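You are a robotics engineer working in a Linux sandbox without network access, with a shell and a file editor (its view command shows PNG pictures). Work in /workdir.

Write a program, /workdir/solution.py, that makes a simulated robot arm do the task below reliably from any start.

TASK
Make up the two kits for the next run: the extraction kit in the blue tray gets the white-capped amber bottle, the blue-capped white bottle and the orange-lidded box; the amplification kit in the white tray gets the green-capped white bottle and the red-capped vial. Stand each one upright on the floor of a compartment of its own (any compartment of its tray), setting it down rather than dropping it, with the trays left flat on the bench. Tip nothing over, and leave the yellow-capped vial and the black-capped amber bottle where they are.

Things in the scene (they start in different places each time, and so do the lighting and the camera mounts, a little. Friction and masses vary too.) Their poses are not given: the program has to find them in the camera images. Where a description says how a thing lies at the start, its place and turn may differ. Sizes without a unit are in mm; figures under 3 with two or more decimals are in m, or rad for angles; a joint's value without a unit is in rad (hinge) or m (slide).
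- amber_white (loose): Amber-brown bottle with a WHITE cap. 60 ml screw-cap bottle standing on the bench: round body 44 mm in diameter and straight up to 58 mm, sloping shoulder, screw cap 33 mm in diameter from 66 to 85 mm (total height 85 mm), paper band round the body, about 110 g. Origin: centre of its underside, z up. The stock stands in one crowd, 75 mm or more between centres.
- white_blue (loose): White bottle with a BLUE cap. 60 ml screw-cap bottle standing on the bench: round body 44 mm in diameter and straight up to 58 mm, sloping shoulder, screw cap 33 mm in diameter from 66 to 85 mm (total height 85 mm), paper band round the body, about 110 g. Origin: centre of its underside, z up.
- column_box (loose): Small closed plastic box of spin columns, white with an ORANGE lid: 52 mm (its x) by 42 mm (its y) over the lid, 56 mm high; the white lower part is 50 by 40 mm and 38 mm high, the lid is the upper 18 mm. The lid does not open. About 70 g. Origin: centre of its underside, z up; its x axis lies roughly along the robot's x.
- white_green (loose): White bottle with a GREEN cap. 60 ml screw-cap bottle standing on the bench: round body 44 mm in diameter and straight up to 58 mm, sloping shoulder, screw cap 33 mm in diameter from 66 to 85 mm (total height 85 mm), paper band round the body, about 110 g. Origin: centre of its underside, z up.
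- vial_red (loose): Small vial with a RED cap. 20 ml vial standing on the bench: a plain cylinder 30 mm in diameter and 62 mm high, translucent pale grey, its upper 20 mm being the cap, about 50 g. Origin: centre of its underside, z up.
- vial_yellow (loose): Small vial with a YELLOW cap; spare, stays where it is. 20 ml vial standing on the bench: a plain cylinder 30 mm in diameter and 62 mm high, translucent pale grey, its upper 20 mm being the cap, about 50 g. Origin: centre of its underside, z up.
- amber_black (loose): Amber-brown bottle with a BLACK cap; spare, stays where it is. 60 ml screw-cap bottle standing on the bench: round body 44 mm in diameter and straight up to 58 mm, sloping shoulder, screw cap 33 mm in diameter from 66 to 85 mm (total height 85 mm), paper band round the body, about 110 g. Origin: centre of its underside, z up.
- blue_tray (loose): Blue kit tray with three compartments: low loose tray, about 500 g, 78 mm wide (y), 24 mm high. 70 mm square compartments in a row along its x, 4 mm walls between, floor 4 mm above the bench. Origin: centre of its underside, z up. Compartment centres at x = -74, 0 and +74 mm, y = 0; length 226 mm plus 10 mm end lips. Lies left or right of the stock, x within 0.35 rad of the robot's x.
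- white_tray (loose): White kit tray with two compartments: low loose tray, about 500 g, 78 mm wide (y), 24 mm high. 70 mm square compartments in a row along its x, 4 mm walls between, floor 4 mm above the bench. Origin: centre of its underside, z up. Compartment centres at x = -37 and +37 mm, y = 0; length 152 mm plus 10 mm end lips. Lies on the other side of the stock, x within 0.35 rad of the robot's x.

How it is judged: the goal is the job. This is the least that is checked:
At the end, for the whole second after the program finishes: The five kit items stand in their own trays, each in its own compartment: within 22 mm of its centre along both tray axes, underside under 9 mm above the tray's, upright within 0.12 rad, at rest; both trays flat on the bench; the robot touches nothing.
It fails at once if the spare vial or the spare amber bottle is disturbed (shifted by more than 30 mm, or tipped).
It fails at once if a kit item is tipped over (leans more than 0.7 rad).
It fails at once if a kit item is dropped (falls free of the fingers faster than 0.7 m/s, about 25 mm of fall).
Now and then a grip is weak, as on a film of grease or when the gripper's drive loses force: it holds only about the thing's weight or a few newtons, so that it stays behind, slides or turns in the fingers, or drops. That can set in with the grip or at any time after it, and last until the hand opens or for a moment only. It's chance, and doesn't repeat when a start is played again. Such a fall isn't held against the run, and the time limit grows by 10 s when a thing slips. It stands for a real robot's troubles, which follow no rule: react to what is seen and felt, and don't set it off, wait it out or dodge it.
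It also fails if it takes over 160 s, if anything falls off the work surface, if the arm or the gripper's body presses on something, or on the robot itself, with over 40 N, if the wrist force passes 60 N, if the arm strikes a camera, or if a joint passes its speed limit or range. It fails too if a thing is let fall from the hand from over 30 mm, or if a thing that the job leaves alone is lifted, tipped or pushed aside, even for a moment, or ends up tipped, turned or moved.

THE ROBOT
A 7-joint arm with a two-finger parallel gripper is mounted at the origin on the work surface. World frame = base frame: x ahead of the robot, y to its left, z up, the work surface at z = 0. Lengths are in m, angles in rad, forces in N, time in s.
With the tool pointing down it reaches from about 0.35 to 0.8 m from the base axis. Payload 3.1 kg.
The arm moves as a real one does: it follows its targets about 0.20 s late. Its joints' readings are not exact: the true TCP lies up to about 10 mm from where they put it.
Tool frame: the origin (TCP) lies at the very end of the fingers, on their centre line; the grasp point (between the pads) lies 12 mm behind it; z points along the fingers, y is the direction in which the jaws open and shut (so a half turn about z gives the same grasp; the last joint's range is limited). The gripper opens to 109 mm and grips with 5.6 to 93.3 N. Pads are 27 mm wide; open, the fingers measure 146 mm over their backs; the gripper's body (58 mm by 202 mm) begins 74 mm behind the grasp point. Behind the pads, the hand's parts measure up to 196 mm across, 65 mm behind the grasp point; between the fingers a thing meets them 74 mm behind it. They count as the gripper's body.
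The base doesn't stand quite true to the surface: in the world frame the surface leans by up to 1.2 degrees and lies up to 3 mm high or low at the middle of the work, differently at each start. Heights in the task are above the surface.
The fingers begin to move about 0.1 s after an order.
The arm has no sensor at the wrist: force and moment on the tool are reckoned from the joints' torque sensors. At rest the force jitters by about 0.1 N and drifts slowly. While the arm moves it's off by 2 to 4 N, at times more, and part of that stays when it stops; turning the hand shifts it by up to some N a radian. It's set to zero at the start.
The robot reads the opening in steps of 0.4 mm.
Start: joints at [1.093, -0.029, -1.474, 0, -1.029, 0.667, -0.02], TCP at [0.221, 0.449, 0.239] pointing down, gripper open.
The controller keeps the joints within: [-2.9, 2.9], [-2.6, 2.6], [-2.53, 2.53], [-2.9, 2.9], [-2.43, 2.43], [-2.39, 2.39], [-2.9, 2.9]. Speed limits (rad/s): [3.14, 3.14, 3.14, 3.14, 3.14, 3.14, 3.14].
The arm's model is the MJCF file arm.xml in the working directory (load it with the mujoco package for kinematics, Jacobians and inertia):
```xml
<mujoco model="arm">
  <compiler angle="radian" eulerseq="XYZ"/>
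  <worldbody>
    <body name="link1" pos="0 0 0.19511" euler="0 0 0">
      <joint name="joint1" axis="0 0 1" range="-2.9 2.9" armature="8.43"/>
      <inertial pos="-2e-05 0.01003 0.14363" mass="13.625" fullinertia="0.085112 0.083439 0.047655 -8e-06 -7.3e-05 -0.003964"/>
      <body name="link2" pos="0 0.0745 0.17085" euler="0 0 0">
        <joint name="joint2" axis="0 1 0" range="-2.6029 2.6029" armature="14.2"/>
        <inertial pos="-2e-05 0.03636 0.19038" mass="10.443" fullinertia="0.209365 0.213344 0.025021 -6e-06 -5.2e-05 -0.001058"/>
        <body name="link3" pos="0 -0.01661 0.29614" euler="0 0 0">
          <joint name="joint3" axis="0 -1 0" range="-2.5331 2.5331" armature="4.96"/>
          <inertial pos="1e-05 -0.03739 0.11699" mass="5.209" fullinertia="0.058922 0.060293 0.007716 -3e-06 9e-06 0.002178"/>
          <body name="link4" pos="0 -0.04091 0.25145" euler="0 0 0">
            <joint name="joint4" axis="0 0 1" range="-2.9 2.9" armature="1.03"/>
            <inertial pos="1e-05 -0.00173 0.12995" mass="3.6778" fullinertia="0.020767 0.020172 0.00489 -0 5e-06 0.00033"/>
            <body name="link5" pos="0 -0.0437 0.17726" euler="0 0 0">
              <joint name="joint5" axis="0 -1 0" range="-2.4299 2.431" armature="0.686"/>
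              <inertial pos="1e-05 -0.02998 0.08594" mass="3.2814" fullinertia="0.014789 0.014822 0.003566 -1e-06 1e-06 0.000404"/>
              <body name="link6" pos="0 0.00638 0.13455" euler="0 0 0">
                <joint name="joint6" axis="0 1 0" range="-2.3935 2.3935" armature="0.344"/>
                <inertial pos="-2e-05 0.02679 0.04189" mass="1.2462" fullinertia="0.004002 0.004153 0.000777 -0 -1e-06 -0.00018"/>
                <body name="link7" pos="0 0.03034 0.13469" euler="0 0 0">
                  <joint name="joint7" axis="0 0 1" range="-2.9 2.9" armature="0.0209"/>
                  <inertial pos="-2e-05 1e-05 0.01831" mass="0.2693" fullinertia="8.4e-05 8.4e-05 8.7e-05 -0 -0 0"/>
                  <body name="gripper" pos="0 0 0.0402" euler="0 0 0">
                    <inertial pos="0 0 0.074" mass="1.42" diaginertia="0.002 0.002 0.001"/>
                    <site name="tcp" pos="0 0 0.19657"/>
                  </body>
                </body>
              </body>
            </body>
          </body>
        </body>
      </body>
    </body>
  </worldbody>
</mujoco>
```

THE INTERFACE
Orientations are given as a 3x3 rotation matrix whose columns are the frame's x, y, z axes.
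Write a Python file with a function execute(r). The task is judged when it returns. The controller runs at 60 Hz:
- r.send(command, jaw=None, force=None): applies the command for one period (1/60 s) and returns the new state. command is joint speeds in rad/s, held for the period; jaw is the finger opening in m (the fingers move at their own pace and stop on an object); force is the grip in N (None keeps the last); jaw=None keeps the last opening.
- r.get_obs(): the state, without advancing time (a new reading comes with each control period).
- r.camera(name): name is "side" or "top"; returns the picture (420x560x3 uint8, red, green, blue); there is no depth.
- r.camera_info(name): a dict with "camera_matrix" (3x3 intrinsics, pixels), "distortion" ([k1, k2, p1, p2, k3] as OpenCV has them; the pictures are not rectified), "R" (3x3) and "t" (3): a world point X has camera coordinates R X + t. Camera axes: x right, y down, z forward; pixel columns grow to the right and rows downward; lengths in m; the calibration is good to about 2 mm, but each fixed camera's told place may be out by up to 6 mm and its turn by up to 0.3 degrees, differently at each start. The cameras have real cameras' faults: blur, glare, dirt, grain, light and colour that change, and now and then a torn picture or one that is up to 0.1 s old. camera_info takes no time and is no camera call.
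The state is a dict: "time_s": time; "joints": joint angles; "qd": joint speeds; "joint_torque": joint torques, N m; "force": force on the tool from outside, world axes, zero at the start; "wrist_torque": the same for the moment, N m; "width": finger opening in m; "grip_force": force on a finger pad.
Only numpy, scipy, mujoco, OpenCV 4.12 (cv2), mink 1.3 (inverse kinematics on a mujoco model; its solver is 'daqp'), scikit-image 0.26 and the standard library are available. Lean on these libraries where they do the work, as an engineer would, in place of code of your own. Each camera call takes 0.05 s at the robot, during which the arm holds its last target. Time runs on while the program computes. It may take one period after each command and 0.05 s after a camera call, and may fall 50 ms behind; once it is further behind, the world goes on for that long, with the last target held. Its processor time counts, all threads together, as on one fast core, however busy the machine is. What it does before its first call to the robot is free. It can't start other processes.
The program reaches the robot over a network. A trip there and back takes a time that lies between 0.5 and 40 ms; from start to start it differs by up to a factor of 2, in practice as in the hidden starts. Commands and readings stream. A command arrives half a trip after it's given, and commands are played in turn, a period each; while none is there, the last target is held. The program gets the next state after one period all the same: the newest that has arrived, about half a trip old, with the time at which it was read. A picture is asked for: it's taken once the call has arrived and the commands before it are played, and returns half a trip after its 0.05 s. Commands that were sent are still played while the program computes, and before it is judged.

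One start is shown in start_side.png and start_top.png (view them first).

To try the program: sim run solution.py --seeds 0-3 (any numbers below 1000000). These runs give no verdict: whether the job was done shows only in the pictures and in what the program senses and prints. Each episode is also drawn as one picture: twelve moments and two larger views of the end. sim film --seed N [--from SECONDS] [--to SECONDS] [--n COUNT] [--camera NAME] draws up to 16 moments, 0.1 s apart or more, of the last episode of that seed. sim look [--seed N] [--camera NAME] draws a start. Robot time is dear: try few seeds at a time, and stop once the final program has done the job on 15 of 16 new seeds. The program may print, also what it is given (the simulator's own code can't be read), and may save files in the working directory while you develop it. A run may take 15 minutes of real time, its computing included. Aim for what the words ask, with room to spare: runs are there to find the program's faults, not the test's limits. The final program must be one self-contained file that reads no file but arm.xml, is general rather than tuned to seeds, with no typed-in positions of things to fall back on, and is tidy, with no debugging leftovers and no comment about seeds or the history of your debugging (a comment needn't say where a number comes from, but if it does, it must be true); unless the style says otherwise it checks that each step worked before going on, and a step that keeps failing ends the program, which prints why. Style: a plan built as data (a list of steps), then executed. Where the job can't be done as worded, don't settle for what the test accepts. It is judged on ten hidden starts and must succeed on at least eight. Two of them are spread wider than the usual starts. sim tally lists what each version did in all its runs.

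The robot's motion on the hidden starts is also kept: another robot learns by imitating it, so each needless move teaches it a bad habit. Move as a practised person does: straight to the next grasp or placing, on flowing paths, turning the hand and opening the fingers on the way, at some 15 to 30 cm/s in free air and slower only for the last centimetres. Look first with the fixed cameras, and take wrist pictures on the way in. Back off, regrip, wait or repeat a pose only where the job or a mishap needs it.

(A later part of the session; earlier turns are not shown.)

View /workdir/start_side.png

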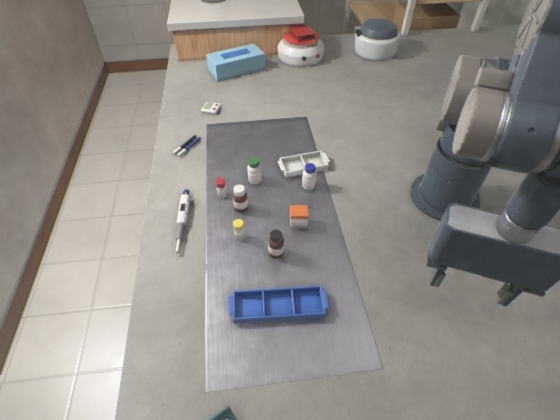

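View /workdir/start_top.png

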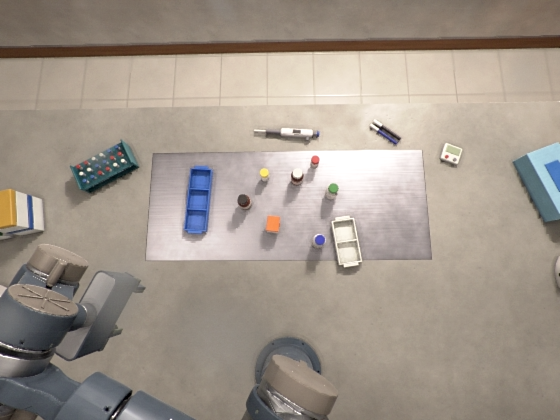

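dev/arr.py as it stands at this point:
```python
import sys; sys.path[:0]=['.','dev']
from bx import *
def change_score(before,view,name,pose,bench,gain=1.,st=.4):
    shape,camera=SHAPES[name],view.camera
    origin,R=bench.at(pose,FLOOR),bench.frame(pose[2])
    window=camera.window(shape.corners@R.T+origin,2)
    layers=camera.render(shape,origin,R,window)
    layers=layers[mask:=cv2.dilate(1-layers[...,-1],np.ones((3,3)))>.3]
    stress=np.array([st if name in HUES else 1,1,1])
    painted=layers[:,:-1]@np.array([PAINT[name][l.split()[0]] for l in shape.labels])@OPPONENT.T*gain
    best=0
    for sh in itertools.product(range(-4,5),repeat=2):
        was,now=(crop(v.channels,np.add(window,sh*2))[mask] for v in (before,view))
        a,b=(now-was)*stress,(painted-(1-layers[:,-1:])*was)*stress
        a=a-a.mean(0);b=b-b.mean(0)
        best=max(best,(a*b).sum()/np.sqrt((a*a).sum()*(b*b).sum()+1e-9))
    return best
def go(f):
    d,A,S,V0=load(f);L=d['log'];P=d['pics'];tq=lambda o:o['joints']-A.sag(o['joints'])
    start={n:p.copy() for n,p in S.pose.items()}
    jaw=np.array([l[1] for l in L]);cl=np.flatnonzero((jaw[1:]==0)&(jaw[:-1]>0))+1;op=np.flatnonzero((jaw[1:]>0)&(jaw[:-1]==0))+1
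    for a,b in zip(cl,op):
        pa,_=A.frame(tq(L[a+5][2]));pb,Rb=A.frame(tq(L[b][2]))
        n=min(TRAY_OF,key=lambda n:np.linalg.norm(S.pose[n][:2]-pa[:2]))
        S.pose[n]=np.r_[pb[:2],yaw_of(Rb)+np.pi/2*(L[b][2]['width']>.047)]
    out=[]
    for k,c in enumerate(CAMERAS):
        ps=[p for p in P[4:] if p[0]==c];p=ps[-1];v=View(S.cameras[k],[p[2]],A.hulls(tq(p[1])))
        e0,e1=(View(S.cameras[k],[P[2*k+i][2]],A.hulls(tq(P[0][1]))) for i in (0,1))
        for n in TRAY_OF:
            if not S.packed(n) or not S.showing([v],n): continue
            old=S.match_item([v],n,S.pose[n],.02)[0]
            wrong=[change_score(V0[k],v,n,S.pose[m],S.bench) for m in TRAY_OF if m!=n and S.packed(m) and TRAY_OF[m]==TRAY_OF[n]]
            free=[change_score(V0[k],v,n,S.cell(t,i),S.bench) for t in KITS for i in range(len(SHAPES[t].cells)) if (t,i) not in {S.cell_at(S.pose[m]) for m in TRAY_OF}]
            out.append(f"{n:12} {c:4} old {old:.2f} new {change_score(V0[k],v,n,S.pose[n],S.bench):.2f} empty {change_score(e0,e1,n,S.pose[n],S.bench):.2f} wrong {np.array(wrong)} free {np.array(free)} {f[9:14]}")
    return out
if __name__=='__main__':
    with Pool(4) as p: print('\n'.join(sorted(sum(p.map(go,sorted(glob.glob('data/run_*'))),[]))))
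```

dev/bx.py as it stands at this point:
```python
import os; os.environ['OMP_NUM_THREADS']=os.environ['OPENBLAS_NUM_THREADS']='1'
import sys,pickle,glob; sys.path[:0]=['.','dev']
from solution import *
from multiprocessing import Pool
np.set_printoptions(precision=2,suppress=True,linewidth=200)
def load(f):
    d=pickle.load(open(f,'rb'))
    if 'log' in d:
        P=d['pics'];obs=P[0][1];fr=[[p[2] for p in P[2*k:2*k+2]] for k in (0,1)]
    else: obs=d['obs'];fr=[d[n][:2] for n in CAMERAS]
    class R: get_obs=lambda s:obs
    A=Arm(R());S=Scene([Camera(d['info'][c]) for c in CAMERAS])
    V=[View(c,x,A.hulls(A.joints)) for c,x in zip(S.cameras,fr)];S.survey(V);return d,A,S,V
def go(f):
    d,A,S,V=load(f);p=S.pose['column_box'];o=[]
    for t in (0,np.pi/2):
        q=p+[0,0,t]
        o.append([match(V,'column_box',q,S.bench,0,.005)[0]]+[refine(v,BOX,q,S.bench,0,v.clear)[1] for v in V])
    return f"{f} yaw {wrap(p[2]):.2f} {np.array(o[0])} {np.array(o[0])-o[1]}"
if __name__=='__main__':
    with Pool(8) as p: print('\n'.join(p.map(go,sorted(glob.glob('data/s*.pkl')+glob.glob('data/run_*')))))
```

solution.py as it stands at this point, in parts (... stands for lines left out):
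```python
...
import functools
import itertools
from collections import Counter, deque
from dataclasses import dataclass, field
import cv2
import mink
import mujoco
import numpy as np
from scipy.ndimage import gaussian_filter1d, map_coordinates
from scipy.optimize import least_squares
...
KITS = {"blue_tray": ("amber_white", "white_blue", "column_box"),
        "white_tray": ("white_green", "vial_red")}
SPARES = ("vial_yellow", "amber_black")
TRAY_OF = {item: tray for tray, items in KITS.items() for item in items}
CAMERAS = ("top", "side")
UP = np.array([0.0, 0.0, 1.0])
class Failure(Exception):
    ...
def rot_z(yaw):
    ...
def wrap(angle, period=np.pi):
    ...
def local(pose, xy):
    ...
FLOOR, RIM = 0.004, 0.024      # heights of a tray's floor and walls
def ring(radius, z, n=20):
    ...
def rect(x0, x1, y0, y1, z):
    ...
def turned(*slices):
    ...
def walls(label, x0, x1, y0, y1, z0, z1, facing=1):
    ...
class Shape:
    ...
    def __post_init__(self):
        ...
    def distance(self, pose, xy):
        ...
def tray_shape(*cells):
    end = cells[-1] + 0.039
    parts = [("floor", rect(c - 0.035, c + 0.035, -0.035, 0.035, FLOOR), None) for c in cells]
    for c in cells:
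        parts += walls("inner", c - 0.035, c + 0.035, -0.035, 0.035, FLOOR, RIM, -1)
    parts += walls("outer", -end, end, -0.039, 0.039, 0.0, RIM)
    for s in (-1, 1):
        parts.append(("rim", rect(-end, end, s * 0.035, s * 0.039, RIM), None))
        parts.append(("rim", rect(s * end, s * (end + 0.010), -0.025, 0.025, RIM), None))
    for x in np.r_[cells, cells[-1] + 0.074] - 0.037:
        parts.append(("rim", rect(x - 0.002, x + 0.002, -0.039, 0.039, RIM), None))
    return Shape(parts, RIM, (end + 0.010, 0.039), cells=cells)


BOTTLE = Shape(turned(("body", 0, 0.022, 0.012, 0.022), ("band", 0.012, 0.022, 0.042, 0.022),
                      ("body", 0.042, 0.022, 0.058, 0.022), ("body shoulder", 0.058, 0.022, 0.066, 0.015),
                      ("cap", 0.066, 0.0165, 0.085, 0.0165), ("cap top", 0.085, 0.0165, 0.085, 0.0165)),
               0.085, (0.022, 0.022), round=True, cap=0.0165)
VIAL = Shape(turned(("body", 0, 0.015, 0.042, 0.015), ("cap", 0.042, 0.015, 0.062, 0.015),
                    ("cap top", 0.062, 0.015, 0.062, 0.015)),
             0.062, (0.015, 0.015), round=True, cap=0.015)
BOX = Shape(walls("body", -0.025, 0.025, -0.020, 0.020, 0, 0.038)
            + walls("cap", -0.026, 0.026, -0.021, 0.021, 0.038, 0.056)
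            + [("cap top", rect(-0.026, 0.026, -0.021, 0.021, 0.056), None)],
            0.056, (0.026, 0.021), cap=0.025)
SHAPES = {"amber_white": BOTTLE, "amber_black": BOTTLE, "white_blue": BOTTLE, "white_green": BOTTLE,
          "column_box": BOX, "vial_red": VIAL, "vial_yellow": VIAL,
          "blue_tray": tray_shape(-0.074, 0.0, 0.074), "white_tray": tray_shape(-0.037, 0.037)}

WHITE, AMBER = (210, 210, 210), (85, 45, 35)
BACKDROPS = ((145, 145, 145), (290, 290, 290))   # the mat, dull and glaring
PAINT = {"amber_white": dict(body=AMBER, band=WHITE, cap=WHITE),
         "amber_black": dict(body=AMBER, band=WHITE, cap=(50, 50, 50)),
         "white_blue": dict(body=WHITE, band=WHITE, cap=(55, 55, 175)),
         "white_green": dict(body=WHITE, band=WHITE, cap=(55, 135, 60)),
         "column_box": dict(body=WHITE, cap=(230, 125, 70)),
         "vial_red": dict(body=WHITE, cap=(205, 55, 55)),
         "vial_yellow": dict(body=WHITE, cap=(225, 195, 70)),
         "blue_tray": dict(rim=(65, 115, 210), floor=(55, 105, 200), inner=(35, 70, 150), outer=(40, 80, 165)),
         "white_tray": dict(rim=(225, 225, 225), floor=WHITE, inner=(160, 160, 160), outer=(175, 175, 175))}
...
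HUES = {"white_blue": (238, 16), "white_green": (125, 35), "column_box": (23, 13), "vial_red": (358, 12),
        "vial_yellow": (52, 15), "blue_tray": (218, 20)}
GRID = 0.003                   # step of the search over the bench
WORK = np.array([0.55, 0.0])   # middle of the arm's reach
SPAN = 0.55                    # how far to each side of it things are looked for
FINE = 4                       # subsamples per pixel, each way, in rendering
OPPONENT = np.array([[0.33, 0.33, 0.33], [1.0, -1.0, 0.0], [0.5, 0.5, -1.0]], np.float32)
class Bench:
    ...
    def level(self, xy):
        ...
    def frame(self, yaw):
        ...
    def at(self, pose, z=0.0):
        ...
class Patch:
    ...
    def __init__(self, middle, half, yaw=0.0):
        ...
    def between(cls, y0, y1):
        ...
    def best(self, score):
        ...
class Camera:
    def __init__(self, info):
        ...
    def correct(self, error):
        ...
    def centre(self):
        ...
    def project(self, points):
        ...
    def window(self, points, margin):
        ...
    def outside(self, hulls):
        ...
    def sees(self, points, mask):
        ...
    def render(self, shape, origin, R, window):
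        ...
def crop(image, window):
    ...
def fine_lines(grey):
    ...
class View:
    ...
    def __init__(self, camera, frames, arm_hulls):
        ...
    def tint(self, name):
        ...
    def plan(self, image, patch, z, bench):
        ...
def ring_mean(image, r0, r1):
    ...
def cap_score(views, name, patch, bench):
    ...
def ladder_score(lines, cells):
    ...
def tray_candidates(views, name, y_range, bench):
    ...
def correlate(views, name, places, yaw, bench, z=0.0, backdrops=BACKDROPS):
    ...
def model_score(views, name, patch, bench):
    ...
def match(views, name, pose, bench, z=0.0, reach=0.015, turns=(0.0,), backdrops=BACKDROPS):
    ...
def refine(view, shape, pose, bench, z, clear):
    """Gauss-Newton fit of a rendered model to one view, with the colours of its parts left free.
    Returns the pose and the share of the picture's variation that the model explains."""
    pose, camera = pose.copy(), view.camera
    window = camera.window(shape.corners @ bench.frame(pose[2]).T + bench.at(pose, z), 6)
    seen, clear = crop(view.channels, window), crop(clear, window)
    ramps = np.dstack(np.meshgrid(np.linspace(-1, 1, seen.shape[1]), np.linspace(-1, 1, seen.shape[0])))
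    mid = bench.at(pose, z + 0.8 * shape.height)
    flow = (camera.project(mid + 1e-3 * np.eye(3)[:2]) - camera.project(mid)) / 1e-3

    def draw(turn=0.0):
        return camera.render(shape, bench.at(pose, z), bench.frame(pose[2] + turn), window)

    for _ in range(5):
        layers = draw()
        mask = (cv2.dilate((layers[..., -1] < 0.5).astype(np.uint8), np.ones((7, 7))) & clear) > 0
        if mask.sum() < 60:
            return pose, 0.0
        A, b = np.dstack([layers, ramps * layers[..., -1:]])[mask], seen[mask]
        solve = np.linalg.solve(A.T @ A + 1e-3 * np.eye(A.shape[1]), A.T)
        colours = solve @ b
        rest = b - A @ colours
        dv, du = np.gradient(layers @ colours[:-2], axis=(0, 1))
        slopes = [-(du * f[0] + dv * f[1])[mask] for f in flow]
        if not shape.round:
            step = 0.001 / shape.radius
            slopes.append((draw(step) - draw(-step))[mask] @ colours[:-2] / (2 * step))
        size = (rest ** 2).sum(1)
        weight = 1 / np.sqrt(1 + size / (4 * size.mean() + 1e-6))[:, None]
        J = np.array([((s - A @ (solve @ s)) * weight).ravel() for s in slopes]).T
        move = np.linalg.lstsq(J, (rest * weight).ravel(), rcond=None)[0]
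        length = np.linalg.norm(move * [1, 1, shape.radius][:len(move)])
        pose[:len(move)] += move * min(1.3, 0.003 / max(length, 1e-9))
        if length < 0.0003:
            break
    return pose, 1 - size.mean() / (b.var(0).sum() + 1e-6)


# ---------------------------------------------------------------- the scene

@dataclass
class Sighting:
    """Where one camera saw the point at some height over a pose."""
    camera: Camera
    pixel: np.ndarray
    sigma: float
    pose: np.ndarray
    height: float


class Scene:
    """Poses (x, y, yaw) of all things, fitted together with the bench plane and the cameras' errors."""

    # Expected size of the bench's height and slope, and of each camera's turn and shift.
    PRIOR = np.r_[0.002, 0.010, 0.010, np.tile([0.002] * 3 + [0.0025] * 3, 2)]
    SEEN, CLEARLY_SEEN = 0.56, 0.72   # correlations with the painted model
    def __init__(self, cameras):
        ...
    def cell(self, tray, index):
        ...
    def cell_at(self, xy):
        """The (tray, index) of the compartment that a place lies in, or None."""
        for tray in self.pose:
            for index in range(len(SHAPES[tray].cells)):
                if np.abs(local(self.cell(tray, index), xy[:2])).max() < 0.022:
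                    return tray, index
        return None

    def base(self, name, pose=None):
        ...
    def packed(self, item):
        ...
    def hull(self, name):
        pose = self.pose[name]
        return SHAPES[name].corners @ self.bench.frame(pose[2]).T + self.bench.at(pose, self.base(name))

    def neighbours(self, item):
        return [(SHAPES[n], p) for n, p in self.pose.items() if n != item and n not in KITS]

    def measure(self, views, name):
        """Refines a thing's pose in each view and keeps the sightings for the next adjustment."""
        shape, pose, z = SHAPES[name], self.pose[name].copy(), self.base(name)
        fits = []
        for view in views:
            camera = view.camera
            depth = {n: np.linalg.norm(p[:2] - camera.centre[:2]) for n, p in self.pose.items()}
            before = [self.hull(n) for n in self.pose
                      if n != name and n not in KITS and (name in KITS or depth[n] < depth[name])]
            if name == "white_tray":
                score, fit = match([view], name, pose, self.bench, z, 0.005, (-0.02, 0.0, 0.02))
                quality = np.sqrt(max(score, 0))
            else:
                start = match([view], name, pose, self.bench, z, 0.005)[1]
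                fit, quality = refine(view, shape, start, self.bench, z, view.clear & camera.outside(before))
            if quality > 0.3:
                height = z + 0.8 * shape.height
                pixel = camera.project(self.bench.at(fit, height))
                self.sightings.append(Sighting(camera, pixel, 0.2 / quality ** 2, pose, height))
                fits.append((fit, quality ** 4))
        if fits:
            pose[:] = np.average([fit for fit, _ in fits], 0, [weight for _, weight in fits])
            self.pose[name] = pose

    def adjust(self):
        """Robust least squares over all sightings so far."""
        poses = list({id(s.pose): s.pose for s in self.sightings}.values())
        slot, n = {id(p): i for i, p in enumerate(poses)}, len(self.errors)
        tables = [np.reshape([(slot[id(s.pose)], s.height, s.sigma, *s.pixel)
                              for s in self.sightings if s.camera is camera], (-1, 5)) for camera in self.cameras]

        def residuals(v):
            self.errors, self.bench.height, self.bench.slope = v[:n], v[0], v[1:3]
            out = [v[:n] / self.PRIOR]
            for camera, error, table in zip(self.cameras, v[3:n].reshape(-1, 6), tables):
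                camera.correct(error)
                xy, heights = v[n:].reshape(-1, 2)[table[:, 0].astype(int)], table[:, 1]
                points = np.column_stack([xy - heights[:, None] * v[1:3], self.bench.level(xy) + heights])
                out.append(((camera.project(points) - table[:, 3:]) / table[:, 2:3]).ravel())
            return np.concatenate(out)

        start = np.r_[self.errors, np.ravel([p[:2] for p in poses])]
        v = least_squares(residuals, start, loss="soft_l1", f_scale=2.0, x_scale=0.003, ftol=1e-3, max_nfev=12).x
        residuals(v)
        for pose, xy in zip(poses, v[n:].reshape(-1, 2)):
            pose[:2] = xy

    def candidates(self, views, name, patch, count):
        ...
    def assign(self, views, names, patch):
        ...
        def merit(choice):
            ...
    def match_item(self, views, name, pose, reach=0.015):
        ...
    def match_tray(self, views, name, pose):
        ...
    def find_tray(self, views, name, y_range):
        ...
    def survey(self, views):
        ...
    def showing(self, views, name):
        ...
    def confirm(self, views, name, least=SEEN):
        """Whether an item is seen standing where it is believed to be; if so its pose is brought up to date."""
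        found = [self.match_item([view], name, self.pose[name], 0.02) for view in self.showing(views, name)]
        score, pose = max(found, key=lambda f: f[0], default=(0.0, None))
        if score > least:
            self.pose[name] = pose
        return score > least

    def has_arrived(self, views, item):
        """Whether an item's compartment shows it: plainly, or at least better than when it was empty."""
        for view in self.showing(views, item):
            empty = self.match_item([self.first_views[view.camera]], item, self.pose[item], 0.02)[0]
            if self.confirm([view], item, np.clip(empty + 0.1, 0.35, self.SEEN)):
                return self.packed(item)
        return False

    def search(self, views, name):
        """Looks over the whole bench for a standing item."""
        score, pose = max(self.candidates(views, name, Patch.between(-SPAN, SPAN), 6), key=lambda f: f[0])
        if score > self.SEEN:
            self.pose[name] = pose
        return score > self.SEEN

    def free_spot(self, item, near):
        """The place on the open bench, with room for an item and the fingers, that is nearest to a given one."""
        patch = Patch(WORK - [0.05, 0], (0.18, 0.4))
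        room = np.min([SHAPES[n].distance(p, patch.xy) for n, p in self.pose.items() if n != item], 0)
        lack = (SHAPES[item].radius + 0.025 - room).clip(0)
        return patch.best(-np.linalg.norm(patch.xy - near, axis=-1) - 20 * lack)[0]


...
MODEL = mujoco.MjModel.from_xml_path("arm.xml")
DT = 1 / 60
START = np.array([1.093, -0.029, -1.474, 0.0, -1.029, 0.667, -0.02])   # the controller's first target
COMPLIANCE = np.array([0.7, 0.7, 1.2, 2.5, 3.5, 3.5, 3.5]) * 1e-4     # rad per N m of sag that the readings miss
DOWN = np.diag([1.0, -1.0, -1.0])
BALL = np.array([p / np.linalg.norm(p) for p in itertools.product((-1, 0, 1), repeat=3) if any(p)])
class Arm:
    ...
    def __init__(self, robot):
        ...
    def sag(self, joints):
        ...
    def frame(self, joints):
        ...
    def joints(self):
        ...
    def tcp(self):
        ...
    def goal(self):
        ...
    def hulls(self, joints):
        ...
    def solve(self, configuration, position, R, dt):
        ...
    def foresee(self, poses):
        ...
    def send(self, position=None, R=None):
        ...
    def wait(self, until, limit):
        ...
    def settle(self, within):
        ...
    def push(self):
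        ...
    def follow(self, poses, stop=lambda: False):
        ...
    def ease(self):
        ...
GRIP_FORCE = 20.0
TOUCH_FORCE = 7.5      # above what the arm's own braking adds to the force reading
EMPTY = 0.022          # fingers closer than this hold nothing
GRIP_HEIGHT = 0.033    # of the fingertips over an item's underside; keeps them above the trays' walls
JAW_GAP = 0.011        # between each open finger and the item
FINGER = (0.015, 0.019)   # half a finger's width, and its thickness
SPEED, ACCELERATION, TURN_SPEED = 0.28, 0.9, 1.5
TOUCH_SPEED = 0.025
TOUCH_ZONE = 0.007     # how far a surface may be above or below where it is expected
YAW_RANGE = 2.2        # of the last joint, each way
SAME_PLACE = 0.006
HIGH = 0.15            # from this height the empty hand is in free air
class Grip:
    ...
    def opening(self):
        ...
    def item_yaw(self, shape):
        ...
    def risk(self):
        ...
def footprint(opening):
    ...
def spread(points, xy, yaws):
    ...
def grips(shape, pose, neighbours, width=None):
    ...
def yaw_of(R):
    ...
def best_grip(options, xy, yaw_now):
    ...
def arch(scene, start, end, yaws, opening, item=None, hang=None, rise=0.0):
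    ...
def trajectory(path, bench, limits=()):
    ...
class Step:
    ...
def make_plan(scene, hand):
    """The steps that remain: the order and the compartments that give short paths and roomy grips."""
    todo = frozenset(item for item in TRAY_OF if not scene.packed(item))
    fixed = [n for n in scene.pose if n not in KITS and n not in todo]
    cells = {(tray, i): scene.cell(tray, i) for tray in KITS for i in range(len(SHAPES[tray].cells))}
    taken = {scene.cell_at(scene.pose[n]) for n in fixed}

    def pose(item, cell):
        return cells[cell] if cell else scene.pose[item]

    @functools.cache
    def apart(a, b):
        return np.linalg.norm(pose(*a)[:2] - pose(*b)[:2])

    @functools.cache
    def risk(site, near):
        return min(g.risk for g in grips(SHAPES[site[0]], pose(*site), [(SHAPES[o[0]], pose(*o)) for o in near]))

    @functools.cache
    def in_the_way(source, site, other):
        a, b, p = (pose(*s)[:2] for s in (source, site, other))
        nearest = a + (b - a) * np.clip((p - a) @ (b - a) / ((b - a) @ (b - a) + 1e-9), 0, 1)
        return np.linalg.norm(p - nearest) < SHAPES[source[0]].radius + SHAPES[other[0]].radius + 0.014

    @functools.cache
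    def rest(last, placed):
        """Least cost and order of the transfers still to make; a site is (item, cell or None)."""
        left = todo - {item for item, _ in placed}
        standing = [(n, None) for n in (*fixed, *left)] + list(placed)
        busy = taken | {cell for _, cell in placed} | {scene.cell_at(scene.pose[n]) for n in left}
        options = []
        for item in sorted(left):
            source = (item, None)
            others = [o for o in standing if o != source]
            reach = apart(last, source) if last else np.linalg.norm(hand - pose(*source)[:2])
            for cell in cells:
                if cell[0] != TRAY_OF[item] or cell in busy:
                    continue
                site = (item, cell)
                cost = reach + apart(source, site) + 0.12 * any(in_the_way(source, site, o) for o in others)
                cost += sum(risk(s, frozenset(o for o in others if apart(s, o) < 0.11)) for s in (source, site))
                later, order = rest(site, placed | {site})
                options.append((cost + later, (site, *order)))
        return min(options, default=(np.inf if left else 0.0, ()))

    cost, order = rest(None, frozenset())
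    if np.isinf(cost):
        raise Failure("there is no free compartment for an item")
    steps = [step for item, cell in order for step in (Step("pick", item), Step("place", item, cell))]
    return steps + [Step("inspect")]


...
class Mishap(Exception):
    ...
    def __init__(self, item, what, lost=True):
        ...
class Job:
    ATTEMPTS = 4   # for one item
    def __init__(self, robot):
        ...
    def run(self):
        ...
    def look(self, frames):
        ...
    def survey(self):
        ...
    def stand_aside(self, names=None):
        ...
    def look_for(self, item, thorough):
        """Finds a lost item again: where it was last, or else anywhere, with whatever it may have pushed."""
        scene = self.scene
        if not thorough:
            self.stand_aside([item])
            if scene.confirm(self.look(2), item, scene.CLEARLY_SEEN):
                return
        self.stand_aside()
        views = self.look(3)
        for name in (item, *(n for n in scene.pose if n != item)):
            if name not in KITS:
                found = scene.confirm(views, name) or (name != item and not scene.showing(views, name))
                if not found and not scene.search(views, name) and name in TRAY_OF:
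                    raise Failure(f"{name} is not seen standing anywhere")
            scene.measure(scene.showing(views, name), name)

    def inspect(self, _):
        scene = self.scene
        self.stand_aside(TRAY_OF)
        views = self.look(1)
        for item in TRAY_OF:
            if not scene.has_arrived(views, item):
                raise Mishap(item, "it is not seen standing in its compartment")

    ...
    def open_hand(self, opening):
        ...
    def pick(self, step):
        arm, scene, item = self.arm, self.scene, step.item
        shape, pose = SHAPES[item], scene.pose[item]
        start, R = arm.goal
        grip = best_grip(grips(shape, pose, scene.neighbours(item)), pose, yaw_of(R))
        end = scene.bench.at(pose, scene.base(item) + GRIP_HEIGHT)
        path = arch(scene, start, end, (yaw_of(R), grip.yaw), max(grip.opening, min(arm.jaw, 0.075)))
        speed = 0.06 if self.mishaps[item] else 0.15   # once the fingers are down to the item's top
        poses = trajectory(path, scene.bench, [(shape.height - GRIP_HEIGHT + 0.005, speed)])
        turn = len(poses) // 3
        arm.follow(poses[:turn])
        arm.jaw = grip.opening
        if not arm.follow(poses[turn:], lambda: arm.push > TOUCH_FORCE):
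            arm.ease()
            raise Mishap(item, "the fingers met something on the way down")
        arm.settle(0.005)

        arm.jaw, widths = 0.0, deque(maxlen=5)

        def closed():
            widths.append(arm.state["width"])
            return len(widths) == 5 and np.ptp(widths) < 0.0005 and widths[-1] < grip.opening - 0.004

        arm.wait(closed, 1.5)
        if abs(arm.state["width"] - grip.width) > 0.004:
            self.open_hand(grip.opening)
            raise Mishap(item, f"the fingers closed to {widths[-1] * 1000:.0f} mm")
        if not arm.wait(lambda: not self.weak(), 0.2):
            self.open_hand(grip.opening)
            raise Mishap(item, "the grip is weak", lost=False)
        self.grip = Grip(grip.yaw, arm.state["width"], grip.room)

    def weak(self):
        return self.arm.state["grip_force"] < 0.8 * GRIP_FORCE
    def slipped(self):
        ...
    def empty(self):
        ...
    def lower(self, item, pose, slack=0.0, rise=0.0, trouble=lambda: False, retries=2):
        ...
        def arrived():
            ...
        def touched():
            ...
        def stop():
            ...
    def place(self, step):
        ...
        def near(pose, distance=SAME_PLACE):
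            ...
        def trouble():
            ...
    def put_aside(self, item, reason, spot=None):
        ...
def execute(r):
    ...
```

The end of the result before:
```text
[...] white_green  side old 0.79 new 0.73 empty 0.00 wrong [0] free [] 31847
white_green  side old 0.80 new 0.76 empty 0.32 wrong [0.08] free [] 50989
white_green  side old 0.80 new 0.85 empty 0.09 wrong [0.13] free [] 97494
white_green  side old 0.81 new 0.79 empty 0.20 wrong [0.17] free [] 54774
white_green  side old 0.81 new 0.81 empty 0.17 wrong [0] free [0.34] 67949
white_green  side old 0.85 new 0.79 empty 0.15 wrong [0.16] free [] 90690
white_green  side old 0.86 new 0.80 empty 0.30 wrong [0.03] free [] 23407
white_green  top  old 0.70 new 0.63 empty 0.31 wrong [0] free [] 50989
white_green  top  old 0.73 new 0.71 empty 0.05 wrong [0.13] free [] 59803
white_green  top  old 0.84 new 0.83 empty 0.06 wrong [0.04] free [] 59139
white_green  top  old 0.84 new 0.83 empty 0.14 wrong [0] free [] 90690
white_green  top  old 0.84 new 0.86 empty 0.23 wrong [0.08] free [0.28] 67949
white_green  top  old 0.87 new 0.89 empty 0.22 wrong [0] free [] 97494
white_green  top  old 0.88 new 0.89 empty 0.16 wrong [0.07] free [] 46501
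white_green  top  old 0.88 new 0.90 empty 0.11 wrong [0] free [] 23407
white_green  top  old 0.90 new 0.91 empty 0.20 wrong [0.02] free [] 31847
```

```bash
cd /workdir && cat > dev/v.py <<'E'
import pickle,cv2,numpy as np
rows=[]
for f,c,(x0,x1,y0,y1) in (('59803','side',(250,370,235,325)),('67949','top',(330,450,150,240))):
    P=pickle.load(open(f'data/run_{f}.pkl','rb'))['pics'];ps=[p[2] for p in P if p[0]==c]
    rows.append(np.hstack([cv2.resize(p[y0:y1,x0:x1,::-1],None,fx=4,fy=4,interpolation=cv2.INTER_CUBIC) for p in (ps[0],ps[2],ps[-1])]))
cv2.imwrite('pics/v.png',np.vstack(rows))
E
python dev/v.py
```

View /workdir/pics/v.png

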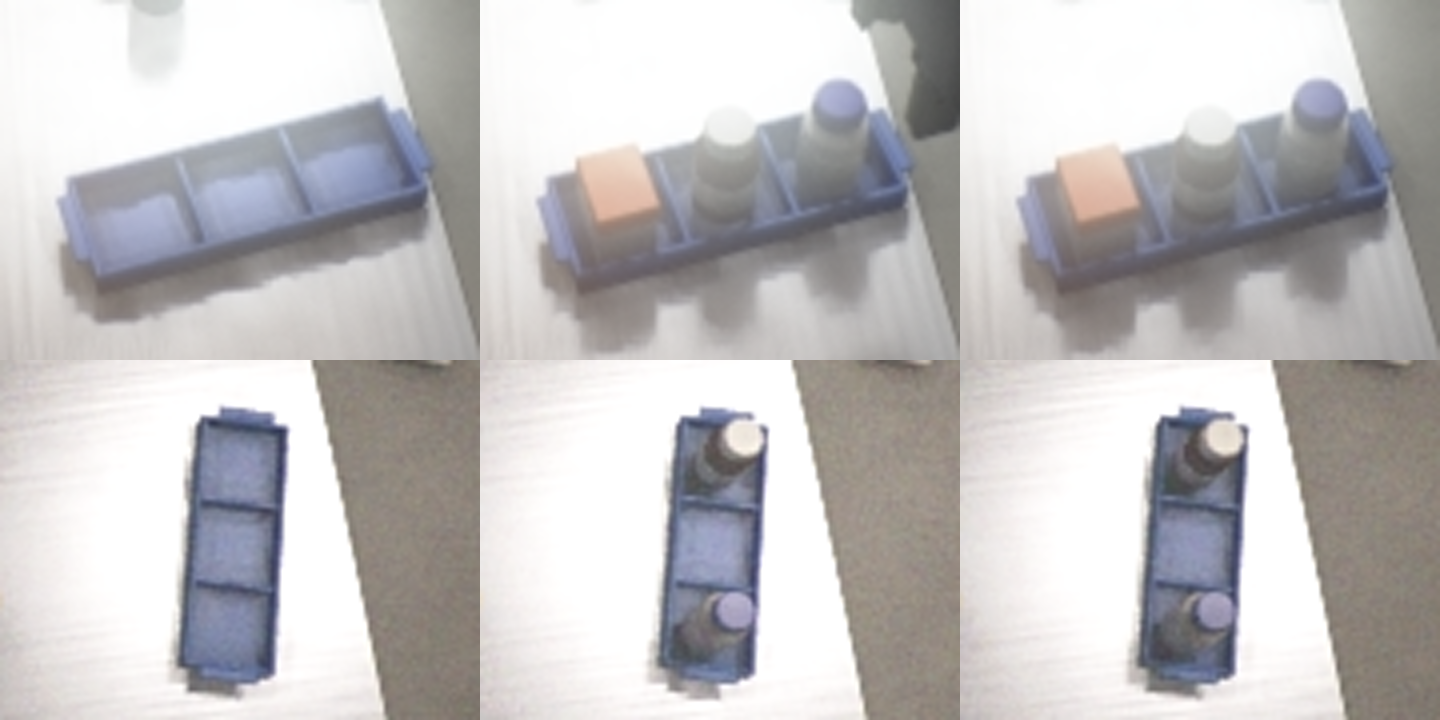

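```bash
cd /workdir && python - <<'E'
s=open('dev/arr.py').read()
a=s.index('def change_score');b=s.index('def go')
s=s[:a]+'''def change_score(before,view,name,pose,bench):
    shape,camera=SHAPES[name],view.camera
    origin,R=bench.at(pose,FLOOR),bench.frame(pose[2])
    window=camera.window(shape.corners@R.T+origin,3)
    layers=camera.render(shape,origin,R,window)
    mask=cv2.dilate(1-layers[...,-1],np.ones((5,5)))>.5
    layers=layers[mask]
    def misfit(A,b):
        return ((b-A@np.linalg.solve(A.T@A+1e-3*np.eye(A.shape[1]),A.T@b))**2).mean()
    best=0
    for sh in itertools.product(range(-4,5),repeat=2):
        was,now=(crop(v.channels,np.add(window,sh*2))[mask].astype(float) for v in (before,view))
        there=misfit(np.c_[layers,layers[:,-1:]*was],now);gone=misfit(np.c_[np.ones(len(was)),was],now)
        best=max(best,1-(there+10)/(gone+10))
    return best
'''+s[b:]
open('dev/arr.py','w').write(s)
E
python dev/arr.py
```

```text
amber_white  side old 0.38 new 0.48 empty 0.00 wrong [0.47 0.75] free [] 59803
amber_white  side old 0.49 new 0.70 empty 0.00 wrong [0.7] free [0] 67949
amber_white  side old 0.50 new 0.53 empty 0.00 wrong [0.72 0.66] free [] 23407
amber_white  side old 0.53 new 0.72 empty 0.00 wrong [0.78 0.63] free [] 46501
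amber_white  side old 0.62 new 0.84 empty 0.00 wrong [0.57 0.63] free [] 50989
amber_white  side old 0.63 new 0.73 empty 0.00 wrong [0.74 0.78] free [] 31847
amber_white  side old 0.66 new 0.62 empty 0.00 wrong [0.65 0.76] free [] 59139
amber_white  side old 0.67 new 0.75 empty 0.00 wrong [0.74 0.57] free [] 97494
amber_white  side old 0.67 new 0.80 empty 0.00 wrong [0.75 0.71] free [] 90690
amber_white  top  old 0.52 new 0.88 empty 0.00 wrong [0.58] free [0] 67949
amber_white  top  old 0.74 new 0.91 empty 0.00 wrong [0.84 0.79] free [] 31847
amber_white  top  old 0.75 new 0.88 empty 0.00 wrong [0.75 0.83] free [] 54774
amber_white  top  old 0.77 new 0.87 empty 0.00 wrong [0.59 0.66] free [] 46501
amber_white  top  old 0.80 new 0.85 empty 0.00 wrong [0.77 0.64] free [] 23407
amber_white  top  old 0.82 new 0.89 empty 0.00 wrong [0.84 0.71] free [] 59803
column_box   side old 0.64 new 0.75 empty 0.00 wrong [0.  0.2] free [] 59803
column_box   side old 0.84 new 0.87 empty 0.00 wrong [0.59 0.61] free [] 23407
column_box   side old 0.87 new 0.90 empty 0.00 wrong [0.63 0.54] free [] 46501
column_box   side old 0.88 new 0.89 empty 0.00 wrong [0.48 0.4 ] free [] 90690
column_box   side old 0.88 new 0.89 empty 0.00 wrong [0.61 0.7 ] free [] 31847
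column_box   side old 0.89 new 0.87 empty 0.00 wrong [0.4 0.5] free [] 59139
column_box   side old 0.91 new 0.93 empty 0.00 wrong [0.4  0.36] free [] 97494
column_box   top  old 0.93 new 0.94 empty 0.00 wrong [0.46 0.44] free [] 54774
column_box   top  old 0.93 new 0.94 empty 0.00 wrong [0.48 0.3 ] free [] 31847
column_box   top  old 0.94 new 0.92 empty 0.00 wrong [0.33 0.43] free [] 50989
column_box   top  old 0.94 new 0.94 empty 0.00 wrong [0.31 0.22] free [] 46501
column_box   top  old 0.95 new 0.94 empty 0.00 wrong [0.54 0.31] free [] 59803
vial_red     side old 0.78 new 0.66 empty 0.00 wrong [0.77] free [] 46501
vial_red     side old 0.83 new 0.78 empty 0.00 wrong [0.63] free [] 59803
vial_red     side old 0.86 new 0.71 empty 0.00 wrong [0.54] free [] 59139
vial_red     side old 0.89 new 0.69 empty 0.00 wrong [0.67] free [] 31847
vial_red     side old 0.91 new 0.68 empty 0.00 wrong [0.62] free [0] 67949
vial_red     side old 0.91 new 0.77 empty 0.00 wrong [0.61] free [] 97494
vial_red     side old 0.93 new 0.68 empty 0.00 wrong [0.43] free [] 50989
vial_red     side old 0.93 new 0.75 empty 0.00 wrong [0.52] free [] 90690
vial_red     side old 0.94 new 0.77 empty 0.00 wrong [0.85] free [] 23407
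vial_red     top  old 0.87 new 0.67 empty 0.00 wrong [0.58] free [] 59803
vial_red     top  old 0.92 new 0.75 empty 0.00 wrong [0.55] free [] 50989
vial_red     top  old 0.92 new 0.75 empty 0.00 wrong [0.65] free [] 90690
vial_red     top  old 0.93 new 0.72 empty 0.00 wrong [0.8] free [] 59139
vial_red     top  old 0.93 new 0.76 empty 0.08 wrong [0.75] free [] 97494
vial_red     top  old 0.93 new 0.78 empty 0.00 wrong [0.47] free [] 54774
vial_red     top  old 0.94 new 0.77 empty 0.00 wrong [0.73] free [0] 67949
vial_red     top  old 0.94 new 0.88 empty 0.00 wrong [0.81] free [] 23407
vial_red     top  old 0.95 new 0.76 empty 0.00 wrong [0.82] free [] 31847
vial_red     top  old 0.96 new 0.87 empty 0.00 wrong [0.86] free [] 46501
white_blue   side old 0.24 new 0.47 empty 0.00 wrong [0.48 0.75] free [] 59803
white_blue   side old 0.44 new 0.72 empty 0.00 wrong [0.53 0.66] free [] 23407
white_blue   side old 0.45 new 0.70 empty 0.00 wrong [0.7] free [0] 67949
white_blue   side old 0.49 new 0.78 empty 0.00 wrong [0.72 0.63] free [] 46501
white_blue   side old 0.55 new 0.74 empty 0.00 wrong [0.73 0.78] free [] 31847
white_blue   side old 0.56 new 0.65 empty 0.00 wrong [0.62 0.76] free [] 59139
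white_blue   side old 0.72 new 0.57 empty 0.00 wrong [0.84 0.63] free [] 50989
white_blue   side old 0.72 new 0.74 empty 0.00 wrong [0.75 0.57] free [] 97494
white_blue   side old 0.75 new 0.75 empty 0.00 wrong [0.8  0.71] free [] 90690
white_blue   top  old 0.24 new 0.58 empty 0.00 wrong [0.88] free [0] 67949
white_blue   top  old 0.69 new 0.84 empty 0.00 wrong [0.91 0.79] free [] 31847
white_blue   top  old 0.73 new 0.63 empty 0.00 wrong [0.64 0.62] free [] 50989
white_blue   top  old 0.73 new 0.77 empty 0.00 wrong [0.85 0.64] free [] 23407
white_blue   top  old 0.75 new 0.59 empty 0.00 wrong [0.87 0.66] free [] 46501
white_blue   top  old 0.79 new 0.75 empty 0.00 wrong [0.88 0.83] free [] 54774
white_blue   top  old 0.86 new 0.84 empty 0.00 wrong [0.89 0.71] free [] 59803
white_green  side old 0.41 new 0.58 empty 0.00 wrong [0.64] free [] 46501
white_green  side old 0.66 new 0.89 empty 0.00 wrong [0.55] free [] 59803
white_green  side old 0.69 new 0.47 empty 0.00 wrong [0.62] free [] 59139
white_green  side old 0.79 new 0.52 empty 0.00 wrong [0.63] free [] 31847
white_green  side old 0.80 new 0.54 empty 0.00 wrong [0.6] free [] 50989
white_green  side old 0.80 new 0.71 empty 0.00 wrong [0.68] free [] 97494
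white_green  side old 0.81 new 0.50 empty 0.00 wrong [0.11] free [] 54774
white_green  side old 0.81 new 0.60 empty 0.00 wrong [0.61] free [0] 67949
white_green  side old 0.85 new 0.62 empty 0.00 wrong [0.67] free [] 90690
white_green  side old 0.86 new 0.65 empty 0.00 wrong [0.66] free [] 23407
white_green  top  old 0.70 new 0.53 empty 0.00 wrong [0.71] free [] 50989
white_green  top  old 0.73 new 0.46 empty 0.00 wrong [0.63] free [] 59803
white_green  top  old 0.84 new 0.54 empty 0.00 wrong [0.65] free [] 90690
white_green  top  old 0.84 new 0.56 empty 0.00 wrong [0.7] free [] 59139
white_green  top  old 0.84 new 0.59 empty 0.00 wrong [0.61] free [0] 67949
white_green  top  old 0.87 new 0.71 empty 0.00 wrong [0.72] free [] 97494
white_green  top  old 0.88 new 0.68 empty 0.00 wrong [0.78] free [] 23407
white_green  top  old 0.88 new 0.73 empty 0.00 wrong [0.8] free [] 46501
white_green  top  old 0.90 new 0.75 empty 0.00 wrong [0.72] free [] 31847
```

```bash
cd /workdir && python - <<'E'
s=open('solution.py').read()
def rep(a,b):
    global s
    assert s.count(a)==1,(a,s.count(a))
    s=s.replace(a,b)
def between(a,b,new):
    global s
    i=s.index(a);j=s.index(b,i);s=s[:i]+new+s[j:]
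rep('''    return pose, 1 - size.mean() / (b.var(0).sum() + 1e-6)
''','''    return pose, 1 - size.mean() / (b.var(0).sum() + 1e-6)


def appearance(view, before, shape, pose, bench, z):
    """The share of the change since an earlier view that is explained by a shape now standing at about a
    pose. The colours of its parts are left free, so that it tells in glare and against the light too."""
    origin, R = bench.at(pose, z), bench.frame(pose[2])
    window = view.camera.window(shape.corners @ R.T + origin, 3)
    layers = view.camera.render(shape, origin, R, window)
    mask = cv2.dilate(1 - layers[..., -1], np.ones((5, 5))) > 0.5
    layers, grain, best = layers[mask], 10.0, 0.0

    def misfit(A, b):
        return grain + np.mean((b - A @ np.linalg.solve(A.T @ A + 1e-3 * np.eye(A.shape[1]), A.T @ b)) ** 2)

    for shift in itertools.product(range(-4, 5), repeat=2):
        was, now = (crop(v.channels, np.add(window, shift * 2))[mask].astype(float) for v in (before, view))
        present, absent = np.c_[layers, layers[:, -1:] * was], np.c_[np.ones(len(was)), was]
        best = max(best, 1 - misfit(present, now) / misfit(absent, now))
    return best
''')
between('    def measure(self, views, name):','    def adjust(self):','''    def fit(self, view, name, pose):
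        """A thing's pose refined in one view, and the quality of the fit."""
        camera, z = view.camera, self.base(name)
        if name == "white_tray":
            score, pose = match([view], name, pose, self.bench, z, 0.005, (-0.02, 0.0, 0.02))
            return pose, np.sqrt(max(score, 0))
        depth = {n: np.linalg.norm(p[:2] - camera.centre[:2]) for n, p in self.pose.items()}
        before = [self.hull(n) for n in self.pose
                  if n != name and n not in KITS and (name in KITS or depth[n] < depth[name])]
        start = match([view], name, pose, self.bench, z, 0.005)[1]
        return refine(view, SHAPES[name], start, self.bench, z, view.clear & camera.outside(before))

    def measure(self, views, name):
        """Refines a thing's pose in each view and keeps the sightings for the next adjustment."""
        shape, pose = SHAPES[name], self.pose[name].copy()
        height = self.base(name) + 0.8 * shape.height
        turns = (0.0, np.pi / 2) if shape is BOX else (0.0,)   # only a close fit tells the box's sides apart
        trials = [[(view.camera, *self.fit(view, name, pose + turn * UP)) for view in views] for turn in turns]
        fits = [f for f in max(trials, key=lambda trial: sum(f[2] for f in trial)) if f[2] > 0.3]
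        for camera, fit, quality in fits:
            pixel = camera.project(self.bench.at(fit, height))
            self.sightings.append(Sighting(camera, pixel, 0.2 / quality ** 2, pose, height))
        if fits:
            pose[:] = np.average([fit for _, fit, _ in fits], 0, [quality ** 4 for _, _, quality in fits])
            self.pose[name] = pose

''')
between('    def has_arrived(self','    def free_spot(','''    def shows_up(self, views, item, pose):
        """Whether the item's shape stands at a place in a tray, judged against the picture of the empty tray."""
        shape, bench = SHAPES[item], self.bench
        return any(appearance(view, self.first_views[view.camera], shape, pose, bench, FLOOR) > 0.4
                   for view in views if view.camera.sees(shape.corners + bench.at(pose), view.clear) > 0.7)

    def has_arrived(self, views, item):
        """Whether an item is seen standing in its tray."""
        return (self.confirm(views, item) or self.shows_up(views, item, self.pose[item])) and self.packed(item)

    def search(self, views, name):
        """Looks for a standing item over the whole bench, then in the free compartments of its tray."""
        score, pose = max(self.candidates(views, name, Patch.between(-SPAN, SPAN), 6), key=lambda f: f[0])
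        if score <= self.SEEN:
            taken = {self.cell_at(p) for n, p in self.pose.items() if n in TRAY_OF and n != name}
            free = [self.cell(*cell) for cell in CELLS if cell[0] == TRAY_OF.get(name) and cell not in taken]
            pose = next((place for place in free if self.shows_up(views, name, place)), None)
        if pose is not None:
            self.pose[name] = pose
        return pose is not None

''')
rep('''          "blue_tray": tray_shape(-0.074, 0.0, 0.074), "white_tray": tray_shape(-0.037, 0.037)}
''','''          "blue_tray": tray_shape(-0.074, 0.0, 0.074), "white_tray": tray_shape(-0.037, 0.037)}
CELLS = [(tray, index) for tray in KITS for index in range(len(SHAPES[tray].cells))]
''')
rep('''    cells = {(tray, i): scene.cell(tray, i) for tray in KITS for i in range(len(SHAPES[tray].cells))}
''','''    cells = {cell: scene.cell(*cell) for cell in CELLS}
''')
rep('''        for tray in self.pose:
            for index in range(len(SHAPES[tray].cells)):
                if np.abs(local(self.cell(tray, index), xy[:2])).max() < 0.022:
                    return tray, index
''','''        for cell in CELLS:
            if cell[0] in self.pose and np.abs(local(self.cell(*cell), xy[:2])).max() < 0.022:
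                return cell
''')
between('        for name in (item, *(n for n in scene.pose if n != item)):','    def inspect(','''        loose = [n for n in scene.pose if n != item and n not in KITS and not scene.cell_at(scene.pose[n])]
        for name in (item, *loose, *KITS):   # what is packed is left to the inspection
            if name not in KITS:
                found = scene.confirm(views, name) or (name != item and not scene.showing(views, name))
                if not found and not scene.search(views, name) and name in TRAY_OF:
                    raise Failure(f"{name} is not seen standing anywhere")
            scene.measure(scene.showing(views, name), name)

''')
rep('''        if abs(arm.state["width"] - grip.width) > 0.004:
''','''        if min(abs(arm.state["width"] - 2 * half) for half in shape.half) > 0.004:
''')
rep('''        self.grip = Grip(grip.yaw, arm.state["width"], grip.room)

''','''        self.grip = Grip(grip.yaw, arm.state["width"], grip.room)
        scene.pose[item] = np.r_[pose[:2], self.grip.item_yaw(shape)]

''')
rep('''self.fit(view, name, pose + turn * UP)''','''self.fit(view, name, pose + [0, 0, turn])''')
open('solution.py','w').write(s)
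E
awk 'length>120{print FILENAME": "FNR}' solution.py; python -m pyflakes solution.py
cat > dev/chk.py <<'E'
import sys; sys.path[:0]=['.','dev']
from bx import *
import time
def go(f):
    d,A,S,V0=load(f);L=d['log'];P=d['pics'];tq=lambda o:o['joints']-A.sag(o['joints'])
    start={n:p.copy() for n,p in S.pose.items()}
    jaw=np.array([l[1] for l in L]);cl=np.flatnonzero((jaw[1:]==0)&(jaw[:-1]>0))+1;op=np.flatnonzero((jaw[1:]>0)&(jaw[:-1]==0))+1
    for a,b in zip(cl,op):
        pa,_=A.frame(tq(L[a+5][2]));pb,Rb=A.frame(tq(L[b][2]))
        n=min(TRAY_OF,key=lambda n:np.linalg.norm(S.pose[n][:2]-pa[:2]))
        S.pose[n]=np.r_[pb[:2],yaw_of(Rb)+np.pi/2*(L[b][2]['width']>.047)]
    V=[]
    for k,c in enumerate(CAMERAS):
        p=[p for p in P[4:] if p[0]==c][-1];V.append(View(S.cameras[k],[p[2]],A.hulls(tq(p[1]))))
    t=time.time();o=[[int(S.has_arrived([v],n)) if S.showing([v],n) else '-' for v in V] for n in TRAY_OF];t=time.time()-t
    r=[]
    for n in TRAY_OF:
        p=S.pose[n];S.pose[n]=start[n];ok=S.search(V,n);r.append(round(np.linalg.norm(S.pose[n]-p*[1,1,0]-S.pose[n]*[0,0,1])*1e3) if ok else None);S.pose[n]=p
    return f"{f} {o} {t:.2f} search {r}"
if __name__=='__main__':
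    with Pool(4) as p: print('\n'.join(p.map(go,sorted(glob.glob('data/run_*')))))
E
python dev/chk.py; python dev/bx.py | awk '{print $3}' | sort -n | sed -n '1,3p;80,82p'; python dev/fake.py 0 5 101
```

```text
data/run_23407.pkl [[1, 1], [1, 1], ['-', 1], [1, 1], [1, 1]] 0.32 search [1, 2, 7, 1, 4]
data/run_31847.pkl [[1, 1], [1, 1], [1, 1], [1, 1], [1, 1]] 0.32 search [2, 2, 2, 1, 2]
data/run_46501.pkl [[1, 1], [1, 1], [1, 1], [1, 1], [1, 1]] 0.45 search [1, 1, 3, 1, 1]
data/run_50989.pkl [['-', 1], [1, 1], [1, '-'], [1, 1], [1, 1]] 0.12 search [1, 1, 2, 4, 3]
data/run_54774.pkl [[1, '-'], [1, '-'], [1, '-'], ['-', 1], [1, '-']] 0.10 search [5, 4, 7, 2, 7]
data/run_59139.pkl [['-', 1], ['-', 1], ['-', 1], [1, 1], [1, 1]] 0.21 search [4, 1, 5, 1, 2]
data/run_59803.pkl [[1, 1], [1, 1], [1, 1], [1, 1], [1, 1]] 0.36 search [1, 5, 1, 1, 3]
data/run_67949.pkl [[1, 1], [1, 1], [0, 0], [1, 1], [1, 1]] 0.59 search [1, 1, 0, 2, 2]
data/run_90690.pkl [['-', 1], ['-', 1], ['-', 1], [1, 1], [1, 1]] 0.20 search [1, 4, 3, 2, 1]
data/run_97494.pkl [['-', 1], ['-', 1], ['-', 1], [1, 1], [1, 1]] 0.19 search [1, 3, 3, 3, 2]
-0.68
-0.61
-0.61
0.67
0.69
0.75
0 T 26.1 vmax 1.76 rooms [60, 99, 91, 99, 16, 17, 83, 36, 42, 17] slow [3.34] zmax 0.147 q7 2.2
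5 T 29.3 vmax 2.03 rooms [89, 99, 18, 99, 15, 17, 33, 24, 19, 23] slow [2.71] zmax 0.148 q7 1.9
101 T 26.3 vmax 1.07 rooms [20, 43, 25, 26, 41, 99, 38, 44, 99, 37] slow [2.58] zmax 0.156 q7 1.2
```

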